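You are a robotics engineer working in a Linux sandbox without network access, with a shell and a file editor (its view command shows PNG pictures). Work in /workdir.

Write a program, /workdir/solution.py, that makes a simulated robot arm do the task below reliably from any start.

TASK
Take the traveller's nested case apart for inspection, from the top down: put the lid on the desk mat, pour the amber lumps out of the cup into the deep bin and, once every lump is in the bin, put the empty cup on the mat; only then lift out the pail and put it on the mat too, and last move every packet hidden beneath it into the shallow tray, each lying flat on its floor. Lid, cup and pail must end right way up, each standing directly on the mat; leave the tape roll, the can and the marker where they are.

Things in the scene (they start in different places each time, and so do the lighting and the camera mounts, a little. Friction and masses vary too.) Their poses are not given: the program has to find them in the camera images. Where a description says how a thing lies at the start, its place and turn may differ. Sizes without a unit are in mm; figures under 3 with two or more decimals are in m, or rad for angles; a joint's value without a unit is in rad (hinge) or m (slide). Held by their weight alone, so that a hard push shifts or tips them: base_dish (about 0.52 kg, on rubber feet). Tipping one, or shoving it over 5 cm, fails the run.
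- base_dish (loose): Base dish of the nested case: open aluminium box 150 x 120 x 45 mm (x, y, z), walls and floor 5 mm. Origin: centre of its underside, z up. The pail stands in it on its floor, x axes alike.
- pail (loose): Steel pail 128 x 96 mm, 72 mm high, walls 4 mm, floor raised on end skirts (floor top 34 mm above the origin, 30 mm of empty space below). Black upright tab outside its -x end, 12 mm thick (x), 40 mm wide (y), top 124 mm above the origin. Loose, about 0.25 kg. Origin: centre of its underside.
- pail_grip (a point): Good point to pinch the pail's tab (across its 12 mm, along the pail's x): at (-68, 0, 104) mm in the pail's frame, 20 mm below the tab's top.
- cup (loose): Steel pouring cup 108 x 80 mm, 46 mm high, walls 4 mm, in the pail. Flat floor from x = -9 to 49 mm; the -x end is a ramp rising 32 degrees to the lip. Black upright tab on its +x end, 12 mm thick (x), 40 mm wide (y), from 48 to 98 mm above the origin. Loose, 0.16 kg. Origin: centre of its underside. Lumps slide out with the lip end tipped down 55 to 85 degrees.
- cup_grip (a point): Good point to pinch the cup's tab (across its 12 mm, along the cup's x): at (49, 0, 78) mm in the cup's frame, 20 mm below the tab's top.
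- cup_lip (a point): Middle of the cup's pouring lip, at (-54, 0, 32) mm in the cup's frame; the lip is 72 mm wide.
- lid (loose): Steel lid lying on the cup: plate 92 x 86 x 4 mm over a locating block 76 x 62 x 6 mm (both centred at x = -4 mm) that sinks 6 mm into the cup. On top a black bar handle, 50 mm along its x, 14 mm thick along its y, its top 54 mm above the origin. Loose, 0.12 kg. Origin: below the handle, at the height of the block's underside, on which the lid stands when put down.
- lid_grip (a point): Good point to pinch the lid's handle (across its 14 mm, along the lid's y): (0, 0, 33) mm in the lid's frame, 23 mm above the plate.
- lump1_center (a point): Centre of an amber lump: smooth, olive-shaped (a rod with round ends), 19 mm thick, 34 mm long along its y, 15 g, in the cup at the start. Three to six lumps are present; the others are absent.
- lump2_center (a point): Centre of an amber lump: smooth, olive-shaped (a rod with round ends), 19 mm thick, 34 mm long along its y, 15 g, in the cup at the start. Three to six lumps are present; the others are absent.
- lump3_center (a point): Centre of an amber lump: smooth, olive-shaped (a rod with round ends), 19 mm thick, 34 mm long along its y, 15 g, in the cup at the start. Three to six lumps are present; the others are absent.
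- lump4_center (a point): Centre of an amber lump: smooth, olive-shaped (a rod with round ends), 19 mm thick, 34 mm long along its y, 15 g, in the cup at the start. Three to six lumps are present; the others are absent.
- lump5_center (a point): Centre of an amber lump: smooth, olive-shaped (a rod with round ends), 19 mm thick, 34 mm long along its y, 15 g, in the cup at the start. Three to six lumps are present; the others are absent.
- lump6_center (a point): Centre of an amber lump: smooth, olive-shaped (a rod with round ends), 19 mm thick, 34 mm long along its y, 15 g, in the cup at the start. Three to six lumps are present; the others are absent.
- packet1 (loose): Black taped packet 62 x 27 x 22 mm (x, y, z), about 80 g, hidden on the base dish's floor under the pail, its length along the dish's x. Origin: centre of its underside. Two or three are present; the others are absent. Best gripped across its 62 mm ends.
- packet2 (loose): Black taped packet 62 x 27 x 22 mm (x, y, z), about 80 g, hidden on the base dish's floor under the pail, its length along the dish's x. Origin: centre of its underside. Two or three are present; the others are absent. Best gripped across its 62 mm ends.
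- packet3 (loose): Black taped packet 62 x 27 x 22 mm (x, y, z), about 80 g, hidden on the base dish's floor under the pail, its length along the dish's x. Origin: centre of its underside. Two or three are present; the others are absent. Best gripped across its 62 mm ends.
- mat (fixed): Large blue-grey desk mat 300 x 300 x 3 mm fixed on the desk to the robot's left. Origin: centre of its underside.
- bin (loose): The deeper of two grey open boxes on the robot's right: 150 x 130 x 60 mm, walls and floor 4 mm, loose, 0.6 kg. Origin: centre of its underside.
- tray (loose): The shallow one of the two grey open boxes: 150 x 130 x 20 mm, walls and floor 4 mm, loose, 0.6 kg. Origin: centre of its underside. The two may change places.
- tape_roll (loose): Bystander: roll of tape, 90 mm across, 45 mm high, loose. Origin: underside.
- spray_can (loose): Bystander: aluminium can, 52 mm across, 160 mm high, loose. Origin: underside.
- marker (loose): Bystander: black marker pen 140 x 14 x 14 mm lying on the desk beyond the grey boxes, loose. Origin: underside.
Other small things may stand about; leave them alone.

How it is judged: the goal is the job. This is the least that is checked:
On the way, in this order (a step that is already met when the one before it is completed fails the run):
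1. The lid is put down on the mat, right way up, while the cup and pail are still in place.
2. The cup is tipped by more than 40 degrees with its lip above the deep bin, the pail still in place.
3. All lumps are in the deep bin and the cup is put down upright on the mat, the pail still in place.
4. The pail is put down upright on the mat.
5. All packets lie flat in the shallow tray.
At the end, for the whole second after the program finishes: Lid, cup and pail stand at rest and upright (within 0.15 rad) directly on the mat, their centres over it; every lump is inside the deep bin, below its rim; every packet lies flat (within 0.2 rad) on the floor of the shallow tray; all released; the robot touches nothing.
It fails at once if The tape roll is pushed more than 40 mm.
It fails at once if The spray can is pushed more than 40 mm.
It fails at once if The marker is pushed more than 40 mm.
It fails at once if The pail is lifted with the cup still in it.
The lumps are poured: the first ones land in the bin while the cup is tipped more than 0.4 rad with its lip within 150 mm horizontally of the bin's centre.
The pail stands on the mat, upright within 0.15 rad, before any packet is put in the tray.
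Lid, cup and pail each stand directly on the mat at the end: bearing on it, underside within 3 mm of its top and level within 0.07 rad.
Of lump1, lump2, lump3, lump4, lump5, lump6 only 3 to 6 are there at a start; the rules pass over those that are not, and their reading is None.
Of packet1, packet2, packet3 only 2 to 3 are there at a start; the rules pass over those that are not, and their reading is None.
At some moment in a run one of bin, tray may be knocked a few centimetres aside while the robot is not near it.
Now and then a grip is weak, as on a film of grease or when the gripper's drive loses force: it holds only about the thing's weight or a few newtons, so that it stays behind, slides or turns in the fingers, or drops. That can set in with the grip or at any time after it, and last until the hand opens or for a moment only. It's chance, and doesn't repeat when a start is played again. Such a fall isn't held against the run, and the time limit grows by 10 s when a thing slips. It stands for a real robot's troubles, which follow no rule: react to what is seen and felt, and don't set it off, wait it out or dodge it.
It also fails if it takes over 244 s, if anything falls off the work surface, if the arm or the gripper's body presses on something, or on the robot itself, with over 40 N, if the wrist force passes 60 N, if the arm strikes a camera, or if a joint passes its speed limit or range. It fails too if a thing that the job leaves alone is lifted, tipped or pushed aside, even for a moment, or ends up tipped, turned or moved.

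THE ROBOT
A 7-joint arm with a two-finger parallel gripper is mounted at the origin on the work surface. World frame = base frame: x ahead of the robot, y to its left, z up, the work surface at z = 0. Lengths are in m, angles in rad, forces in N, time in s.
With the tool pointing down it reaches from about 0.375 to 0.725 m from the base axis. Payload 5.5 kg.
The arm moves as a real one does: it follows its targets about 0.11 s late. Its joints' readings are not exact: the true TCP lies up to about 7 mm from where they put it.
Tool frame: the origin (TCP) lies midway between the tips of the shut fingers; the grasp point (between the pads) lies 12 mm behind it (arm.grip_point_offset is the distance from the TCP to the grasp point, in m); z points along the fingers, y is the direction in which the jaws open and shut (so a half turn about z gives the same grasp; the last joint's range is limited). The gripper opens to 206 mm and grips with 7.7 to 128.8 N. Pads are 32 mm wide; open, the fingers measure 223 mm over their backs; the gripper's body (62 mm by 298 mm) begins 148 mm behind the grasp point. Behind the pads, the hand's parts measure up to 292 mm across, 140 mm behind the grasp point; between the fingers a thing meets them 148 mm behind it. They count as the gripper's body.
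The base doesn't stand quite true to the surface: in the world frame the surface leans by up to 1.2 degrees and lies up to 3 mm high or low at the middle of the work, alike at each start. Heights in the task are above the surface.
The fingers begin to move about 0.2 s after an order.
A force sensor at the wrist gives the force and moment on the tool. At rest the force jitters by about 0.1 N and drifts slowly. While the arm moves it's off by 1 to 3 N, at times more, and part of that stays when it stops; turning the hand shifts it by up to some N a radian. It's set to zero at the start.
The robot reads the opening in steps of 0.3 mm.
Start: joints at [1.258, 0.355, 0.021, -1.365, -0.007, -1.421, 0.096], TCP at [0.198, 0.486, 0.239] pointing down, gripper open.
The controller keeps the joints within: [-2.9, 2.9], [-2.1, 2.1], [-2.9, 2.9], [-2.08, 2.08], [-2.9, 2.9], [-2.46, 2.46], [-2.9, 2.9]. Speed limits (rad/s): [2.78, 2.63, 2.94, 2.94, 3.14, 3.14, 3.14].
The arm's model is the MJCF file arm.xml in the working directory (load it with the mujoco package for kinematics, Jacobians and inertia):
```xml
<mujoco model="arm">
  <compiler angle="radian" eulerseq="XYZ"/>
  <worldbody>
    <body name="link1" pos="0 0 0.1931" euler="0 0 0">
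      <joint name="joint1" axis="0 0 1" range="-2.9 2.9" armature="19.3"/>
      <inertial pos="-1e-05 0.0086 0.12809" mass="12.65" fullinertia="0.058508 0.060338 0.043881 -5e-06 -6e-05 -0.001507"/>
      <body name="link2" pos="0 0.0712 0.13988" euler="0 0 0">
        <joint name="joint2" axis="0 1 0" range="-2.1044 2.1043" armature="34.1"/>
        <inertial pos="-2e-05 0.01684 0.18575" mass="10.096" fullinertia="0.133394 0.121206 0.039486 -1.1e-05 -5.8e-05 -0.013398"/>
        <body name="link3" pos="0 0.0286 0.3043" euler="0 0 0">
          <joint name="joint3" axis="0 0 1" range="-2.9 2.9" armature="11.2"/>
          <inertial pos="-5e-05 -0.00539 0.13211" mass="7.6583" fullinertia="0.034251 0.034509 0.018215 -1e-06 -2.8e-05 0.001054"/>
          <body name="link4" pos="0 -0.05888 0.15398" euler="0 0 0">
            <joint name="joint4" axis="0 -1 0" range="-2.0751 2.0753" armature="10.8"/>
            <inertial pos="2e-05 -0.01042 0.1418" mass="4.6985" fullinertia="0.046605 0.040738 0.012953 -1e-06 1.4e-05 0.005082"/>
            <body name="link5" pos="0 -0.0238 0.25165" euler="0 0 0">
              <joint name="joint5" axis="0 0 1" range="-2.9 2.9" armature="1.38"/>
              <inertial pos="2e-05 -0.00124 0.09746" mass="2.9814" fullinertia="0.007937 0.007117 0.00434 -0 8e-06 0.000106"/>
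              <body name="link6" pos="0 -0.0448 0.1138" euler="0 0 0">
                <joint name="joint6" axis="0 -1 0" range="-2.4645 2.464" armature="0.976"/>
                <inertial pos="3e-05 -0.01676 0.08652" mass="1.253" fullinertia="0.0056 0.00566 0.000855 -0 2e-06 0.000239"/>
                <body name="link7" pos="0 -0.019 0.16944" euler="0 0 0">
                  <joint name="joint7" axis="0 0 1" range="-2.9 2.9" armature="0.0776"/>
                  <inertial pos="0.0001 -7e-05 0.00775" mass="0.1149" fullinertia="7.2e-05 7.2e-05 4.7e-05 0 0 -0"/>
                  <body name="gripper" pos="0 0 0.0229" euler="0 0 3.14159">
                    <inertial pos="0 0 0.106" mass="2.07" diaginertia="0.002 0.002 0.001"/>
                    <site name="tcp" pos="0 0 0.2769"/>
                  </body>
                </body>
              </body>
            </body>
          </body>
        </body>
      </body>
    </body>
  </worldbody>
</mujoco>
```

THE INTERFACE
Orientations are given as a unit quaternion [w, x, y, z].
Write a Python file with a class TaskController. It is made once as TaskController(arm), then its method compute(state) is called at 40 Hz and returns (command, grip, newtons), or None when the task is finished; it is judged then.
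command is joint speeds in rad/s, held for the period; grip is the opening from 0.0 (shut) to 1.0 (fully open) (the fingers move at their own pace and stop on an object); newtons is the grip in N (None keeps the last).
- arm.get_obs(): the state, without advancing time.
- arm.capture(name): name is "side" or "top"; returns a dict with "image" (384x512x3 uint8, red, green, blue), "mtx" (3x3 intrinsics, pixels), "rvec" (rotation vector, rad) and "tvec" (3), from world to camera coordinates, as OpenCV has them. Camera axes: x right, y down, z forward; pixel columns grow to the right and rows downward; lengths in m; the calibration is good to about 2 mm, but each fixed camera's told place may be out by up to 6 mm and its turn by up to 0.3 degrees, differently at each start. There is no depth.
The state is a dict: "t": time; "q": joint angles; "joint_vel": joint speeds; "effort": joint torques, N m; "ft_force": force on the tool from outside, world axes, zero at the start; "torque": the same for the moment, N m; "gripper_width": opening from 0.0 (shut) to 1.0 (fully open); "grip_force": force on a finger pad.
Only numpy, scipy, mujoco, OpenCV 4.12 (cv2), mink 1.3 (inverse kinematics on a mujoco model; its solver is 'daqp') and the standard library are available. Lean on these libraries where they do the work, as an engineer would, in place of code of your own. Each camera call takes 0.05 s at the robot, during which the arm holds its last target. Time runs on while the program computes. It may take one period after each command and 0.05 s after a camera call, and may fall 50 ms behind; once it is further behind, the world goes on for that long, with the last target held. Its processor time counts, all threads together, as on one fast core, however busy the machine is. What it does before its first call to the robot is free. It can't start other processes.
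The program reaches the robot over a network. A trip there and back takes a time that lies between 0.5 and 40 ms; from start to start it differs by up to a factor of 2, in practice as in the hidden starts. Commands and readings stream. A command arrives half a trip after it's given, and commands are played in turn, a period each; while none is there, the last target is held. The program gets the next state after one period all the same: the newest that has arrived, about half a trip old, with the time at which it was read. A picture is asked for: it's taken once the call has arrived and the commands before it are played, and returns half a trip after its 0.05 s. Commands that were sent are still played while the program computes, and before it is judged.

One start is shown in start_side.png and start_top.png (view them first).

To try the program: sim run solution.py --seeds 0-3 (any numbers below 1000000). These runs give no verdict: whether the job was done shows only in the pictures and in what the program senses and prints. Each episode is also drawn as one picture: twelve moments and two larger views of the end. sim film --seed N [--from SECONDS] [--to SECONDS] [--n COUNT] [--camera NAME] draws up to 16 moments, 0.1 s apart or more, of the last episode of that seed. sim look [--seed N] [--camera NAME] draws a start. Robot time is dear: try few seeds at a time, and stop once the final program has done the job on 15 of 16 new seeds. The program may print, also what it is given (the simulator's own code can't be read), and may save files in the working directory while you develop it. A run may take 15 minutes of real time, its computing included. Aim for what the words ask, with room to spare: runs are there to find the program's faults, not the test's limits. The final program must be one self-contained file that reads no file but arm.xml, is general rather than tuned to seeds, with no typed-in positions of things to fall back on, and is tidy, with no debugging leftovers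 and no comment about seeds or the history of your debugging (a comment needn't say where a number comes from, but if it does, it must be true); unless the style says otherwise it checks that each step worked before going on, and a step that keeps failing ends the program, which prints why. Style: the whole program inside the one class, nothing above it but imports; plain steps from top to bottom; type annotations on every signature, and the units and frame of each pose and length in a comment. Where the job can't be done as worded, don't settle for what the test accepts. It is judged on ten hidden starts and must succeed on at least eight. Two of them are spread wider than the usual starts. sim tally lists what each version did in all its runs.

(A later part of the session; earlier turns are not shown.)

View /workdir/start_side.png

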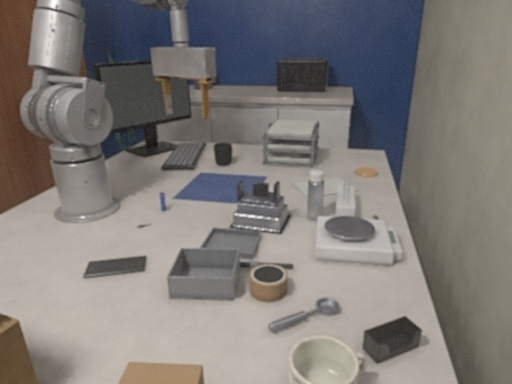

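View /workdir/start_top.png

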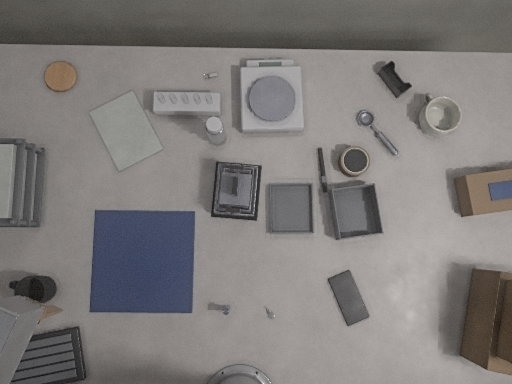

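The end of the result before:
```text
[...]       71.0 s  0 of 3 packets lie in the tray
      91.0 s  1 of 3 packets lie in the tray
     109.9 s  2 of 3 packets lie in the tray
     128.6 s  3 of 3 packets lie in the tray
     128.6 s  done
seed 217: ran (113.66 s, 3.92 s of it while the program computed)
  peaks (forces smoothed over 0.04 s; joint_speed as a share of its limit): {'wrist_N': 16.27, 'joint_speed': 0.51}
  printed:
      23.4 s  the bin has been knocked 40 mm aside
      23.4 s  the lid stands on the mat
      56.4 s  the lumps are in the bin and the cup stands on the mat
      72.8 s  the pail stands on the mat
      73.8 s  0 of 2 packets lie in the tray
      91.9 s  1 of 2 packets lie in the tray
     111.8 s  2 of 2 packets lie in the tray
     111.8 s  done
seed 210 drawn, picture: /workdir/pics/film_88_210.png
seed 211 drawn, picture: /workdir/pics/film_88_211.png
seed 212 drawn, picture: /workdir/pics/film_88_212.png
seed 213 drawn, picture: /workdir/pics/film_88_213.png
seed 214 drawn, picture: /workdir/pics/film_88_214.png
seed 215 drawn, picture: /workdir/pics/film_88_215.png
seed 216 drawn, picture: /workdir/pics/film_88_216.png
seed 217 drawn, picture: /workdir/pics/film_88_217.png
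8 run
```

```bash
cd /workdir; cat > dev/ends.py <<'P'
import cv2,numpy as np,sys,glob,os
o=[]
for s in sys.argv[1:]:
    im=cv2.imread(max(glob.glob(f'/workdir/pics/film_*_{s}.png'),key=os.path.getmtime))
    t=cv2.resize(im[675+130:675+370,40:540],None,fx=1.7,fy=1.7,interpolation=cv2.INTER_CUBIC);cv2.putText(t,s,(5,22),0,.8,(0,0,255),2);o.append(t)
cv2.imwrite('/tmp/a.png',np.vstack([np.hstack(o[k:k+2]) for k in range(0,len(o),2)]))
P
python dev/ends.py 210 211 212 213 214 215 216 217; sim tally | tail -3
```

View /tmp/a.png

```text
version 12, devrun.py: 1 runs, on seeds 201; peak wrist force 20 N, highest fall 74 mm, largest shift of a thing to be left alone 0 mm
version 13, devrun.py: 2 runs, on seeds 114-115; peak wrist force 24 N, highest fall 59 mm, largest shift of a thing to be left alone 0 mm
version 14, solution.py as it stands: 8 runs, on seeds 210-217; peak wrist force 18 N, highest fall 73 mm, largest shift of a thing to be left alone 0 mm
```

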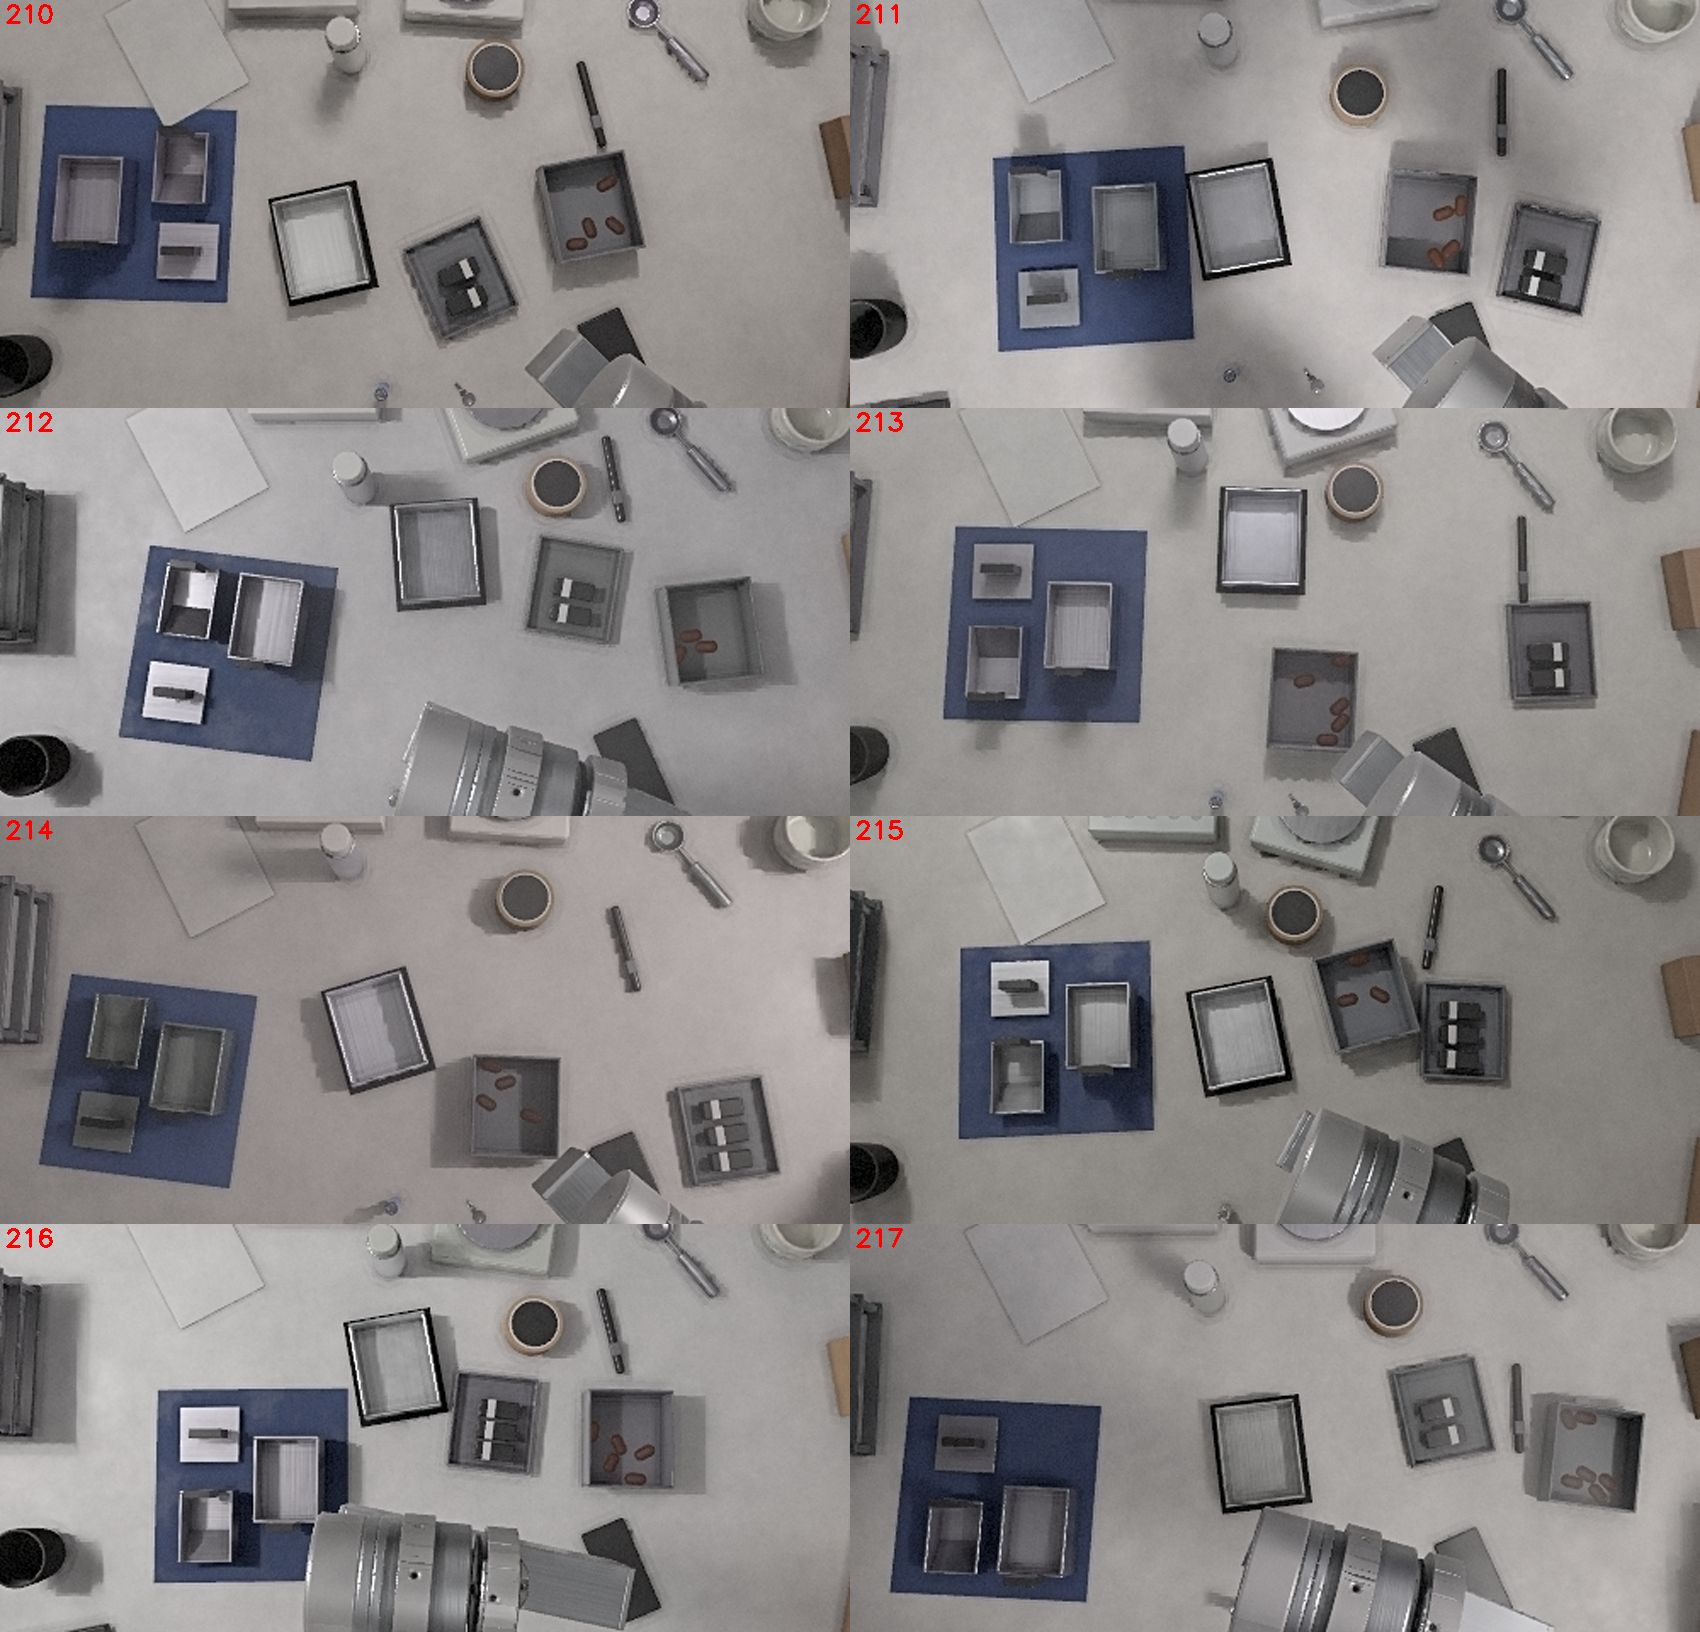

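```bash
cd /workdir; sim run solution.py --seeds 218-225 | grep -v -E "packets lie|stands on the mat|drawn"; python dev/ends.py 218 219 220 221 222 223 224 225; sim tally | tail -5
```

View /tmp/a.png

```text
seed 218: ran (130.17 s, 5.47 s of it while the program computed)
  peaks (forces smoothed over 0.04 s; joint_speed as a share of its limit): {'wrist_N': 16.87, 'joint_speed': 0.57}
  printed:
      10.6 s  the grip on the lid is weak; taking a new hold
      23.5 s  the tray has been knocked 49 mm aside
     128.4 s  done
seed 219: ran (109.98 s, 4.78 s of it while the program computed)
  peaks (forces smoothed over 0.04 s; joint_speed as a share of its limit): {'wrist_N': 18.13, 'joint_speed': 0.53}
  printed:
      22.2 s  the tray has been knocked 63 mm aside
     108.2 s  done
seed 220: ran (134.73 s, 5.22 s of it while the program computed)
  peaks (forces smoothed over 0.04 s; joint_speed as a share of its limit): {'wrist_N': 17.53, 'joint_speed': 0.54}
  printed:
      23.4 s  the tray has been knocked 64 mm aside
     133.0 s  done
seed 221: ran (113.32 s, 5.0 s of it while the program computed)
  peaks (forces smoothed over 0.04 s; joint_speed as a share of its limit): {'wrist_N': 21.43, 'joint_speed': 0.51}
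  printed:
     111.6 s  done
seed 222: ran (109.09 s, 3.71 s of it while the program computed)
  peaks (forces smoothed over 0.04 s; joint_speed as a share of its limit): {'wrist_N': 13.42, 'joint_speed': 0.51}
  printed:
      32.6 s  the bin has been knocked 54 mm aside
     107.4 s  done
seed 223: ran (141.02 s, 5.78 s of it while the program computed)
  peaks (forces smoothed over 0.04 s; joint_speed as a share of its limit): {'wrist_N': 16.42, 'joint_speed': 0.54}
  printed:
      33.5 s  the bin has been knocked 41 mm aside
      78.1 s  the fingers met something on the way to the packet; looking again
     139.0 s  done
seed 224: ran (129.7 s, 4.86 s of it while the program computed)
  peaks (forces smoothed over 0.04 s; joint_speed as a share of its limit): {'wrist_N': 18.8, 'joint_speed': 0.51}
  printed:
      22.1 s  the bin has been knocked 37 mm aside
     127.8 s  done
seed 225: ran (131.08 s, 4.97 s of it while the program computed)
  peaks (forces smoothed over 0.04 s; joint_speed as a share of its limit): {'wrist_N': 17.61, 'joint_speed': 0.51}
  printed:
      22.8 s  the tray has been knocked 50 mm aside
     118.0 s  the grip on the packet is weak; taking a new hold
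     129.3 s  done
8 run
version 10, devrun.py: 4 runs, on seeds 110-113; peak wrist force 68 N, highest fall 111 mm, largest shift of a thing to be left alone 23 mm
version 11, solution.py: 4 runs, on seeds 200-203; peak wrist force 20 N, highest fall 67 mm, largest shift of a thing to be left alone 0 mm
version 12, devrun.py: 1 runs, on seeds 201; peak wrist force 20 N, highest fall 74 mm, largest shift of a thing to be left alone 0 mm
version 13, devrun.py: 2 runs, on seeds 114-115; peak wrist force 24 N, highest fall 59 mm, largest shift of a thing to be left alone 0 mm
version 14, solution.py as it stands: 16 runs, on seeds 210-225; peak wrist force 21 N, highest fall 75 mm, largest shift of a thing to be left alone 42 mm
```

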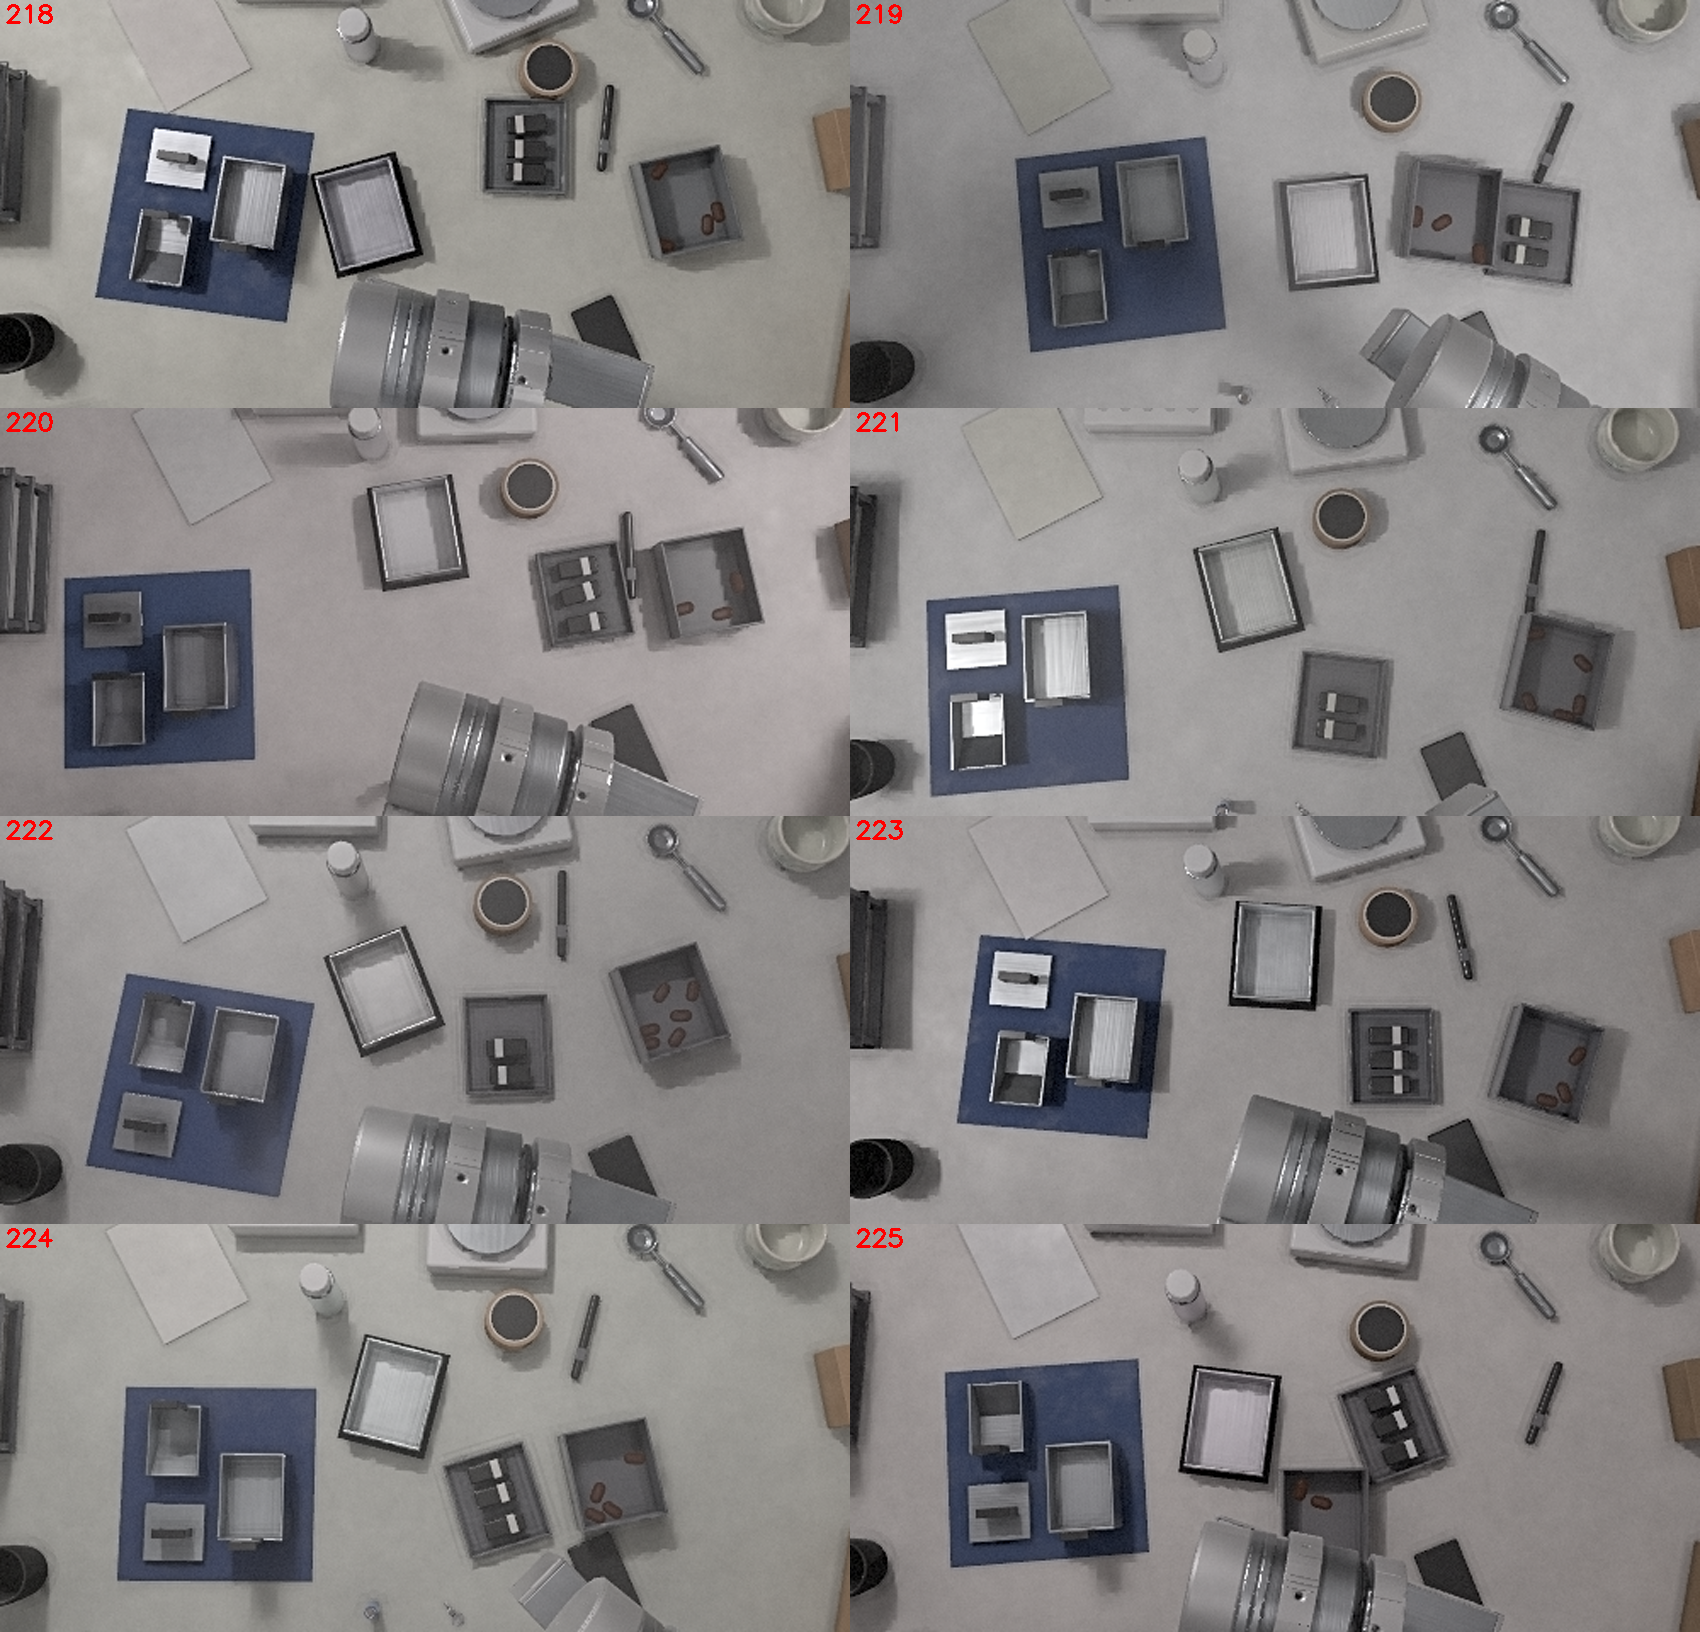

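```bash
cd /workdir; for s in 218 219 220; do sim film --seed $s --from 0 --to 24 --n 9 --camera top; done; python - <<'P'
import cv2,numpy as np,glob,os
o=[]
for s in (218,219,220):
    im=cv2.imread(max(glob.glob(f'/workdir/pics/part_*_{s}.png'),key=os.path.getmtime));h,w=300,400
    o.append(np.hstack([im[k//3*h+60:k//3*h+260,k%3*w+170:k%3*w+360] for k in range(9)]))
cv2.imwrite('/tmp/a.png',np.vstack(o))
P
```

View /tmp/a.png

```text
picture: /workdir/pics/part_6_218.png
picture: /workdir/pics/part_7_219.png
picture: /workdir/pics/part_8_220.png
```

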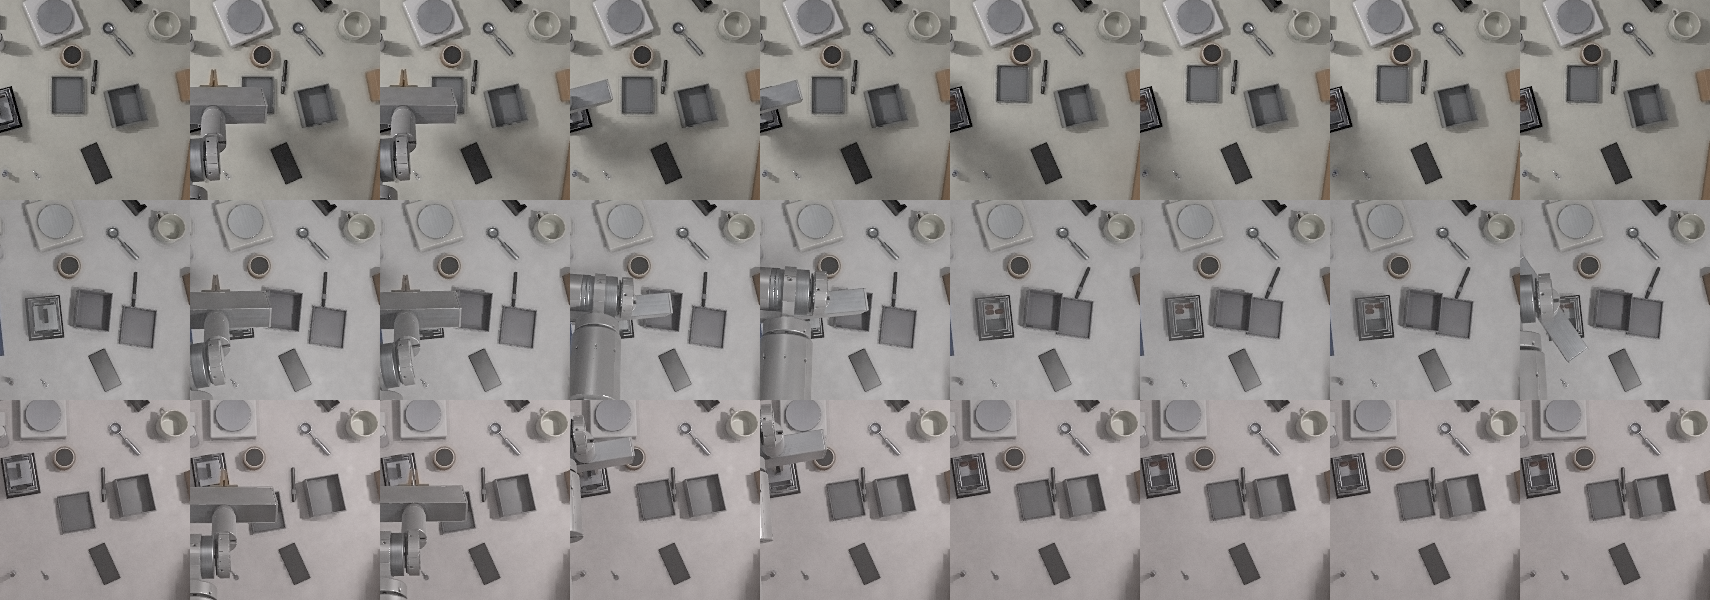

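```bash
cd /workdir; for s in 218 219 220; do sim film --seed $s --from 21 --to 200 --n 2 --camera top; done;  for s in 221 222 223 224 225; do sim film --seed $s --from 0 --to 200 --n 2 --camera top; done; python - <<'P'
import cv2,numpy as np,glob,os
o=[]
for s in range(218,226):
    im=cv2.imread(max(glob.glob(f'/workdir/pics/part_*_{s}.png'),key=os.path.getmtime),0);h,w=im.shape;w//=2
    a,b=im[:,:w],im[:,w:];t=np.dstack([b,b,a])[int(h*.1):int(h*.8)];t=cv2.resize(t,(600,315));cv2.putText(t,str(s),(5,22),0,.8,(0,255,255),2);o.append(t)
o.append(o[0]*0)
cv2.imwrite('/tmp/a.png',np.vstack([np.hstack(o[k:k+3]) for k in (0,3,6)]))
P
```

View /tmp/a.png

```text
picture: /workdir/pics/part_9_218.png
picture: /workdir/pics/part_10_219.png
picture: /workdir/pics/part_11_220.png
picture: /workdir/pics/part_12_221.png
picture: /workdir/pics/part_13_222.png
picture: /workdir/pics/part_14_223.png
picture: /workdir/pics/part_15_224.png
picture: /workdir/pics/part_16_225.png
```

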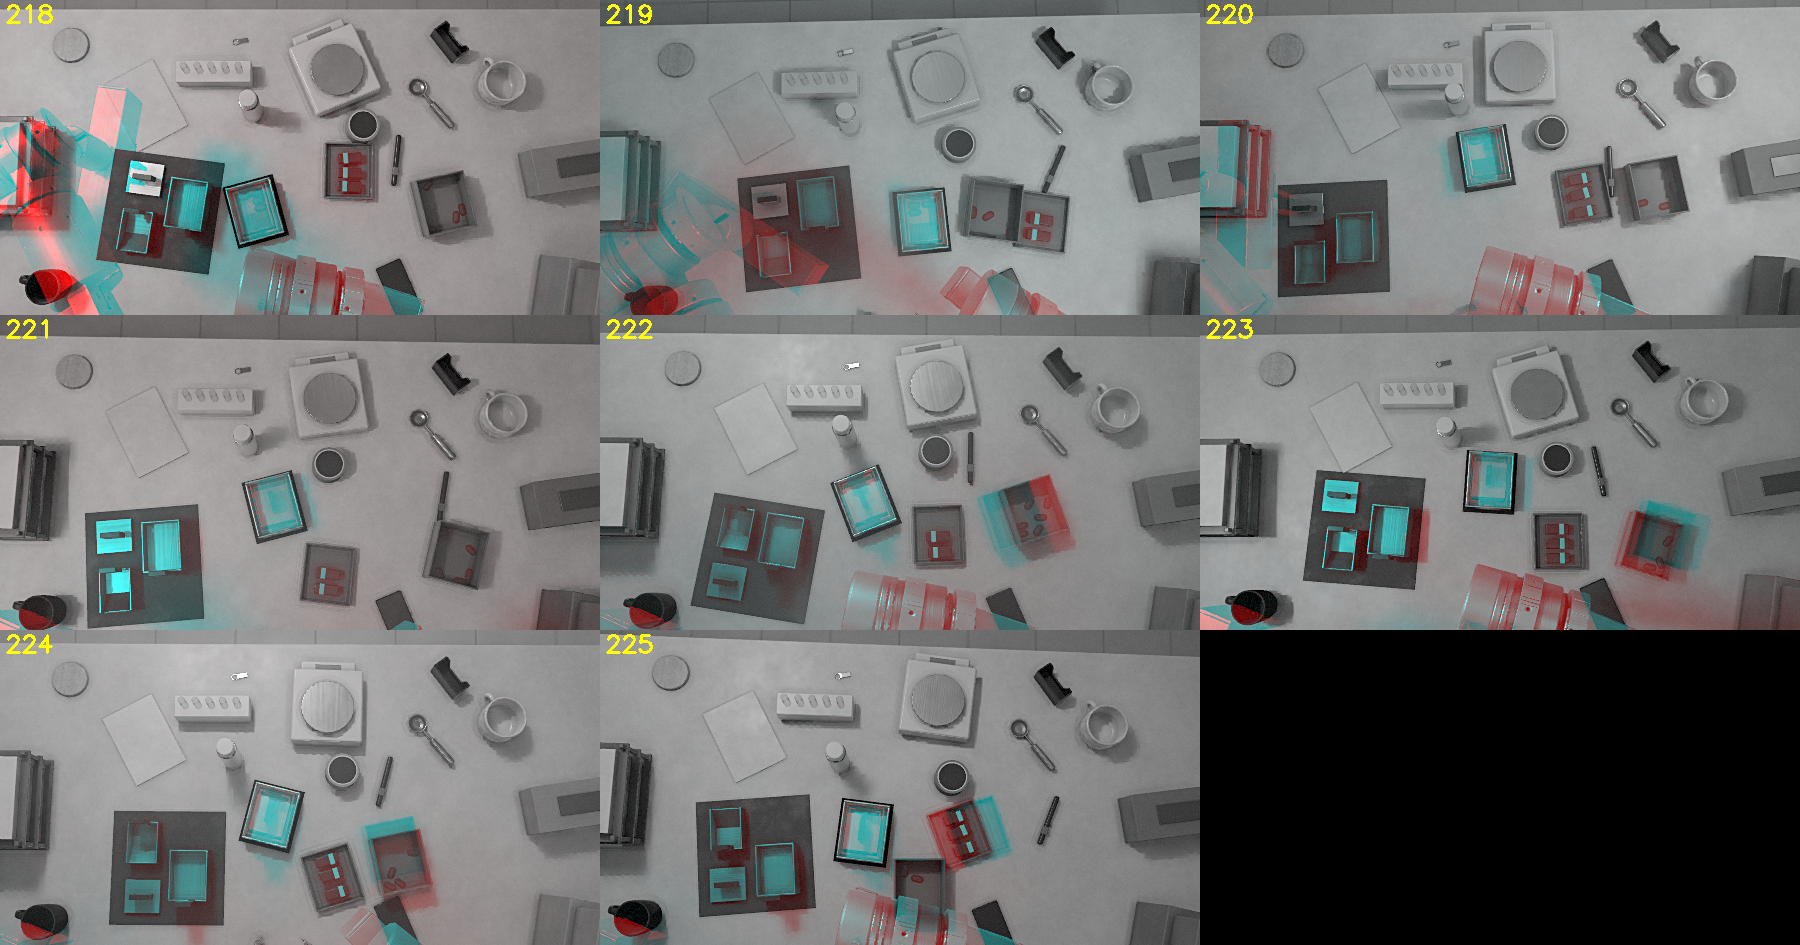

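```bash
cd /workdir; cmp solution.py dev/final_b.py && echo same; awk 'length>120' solution.py | wc -l; rm -rf data dev devrun.py probe.py explore.py __pycache__; ls; sim tally | tail -1
```

```text
same
0
arm.xml
pics
solution.py
start_side.png
start_top.png
version 14, solution.py as it stands: 16 runs, on seeds 210-225; peak wrist force 21 N, highest fall 75 mm, largest shift of a thing to be left alone 42 mm
```

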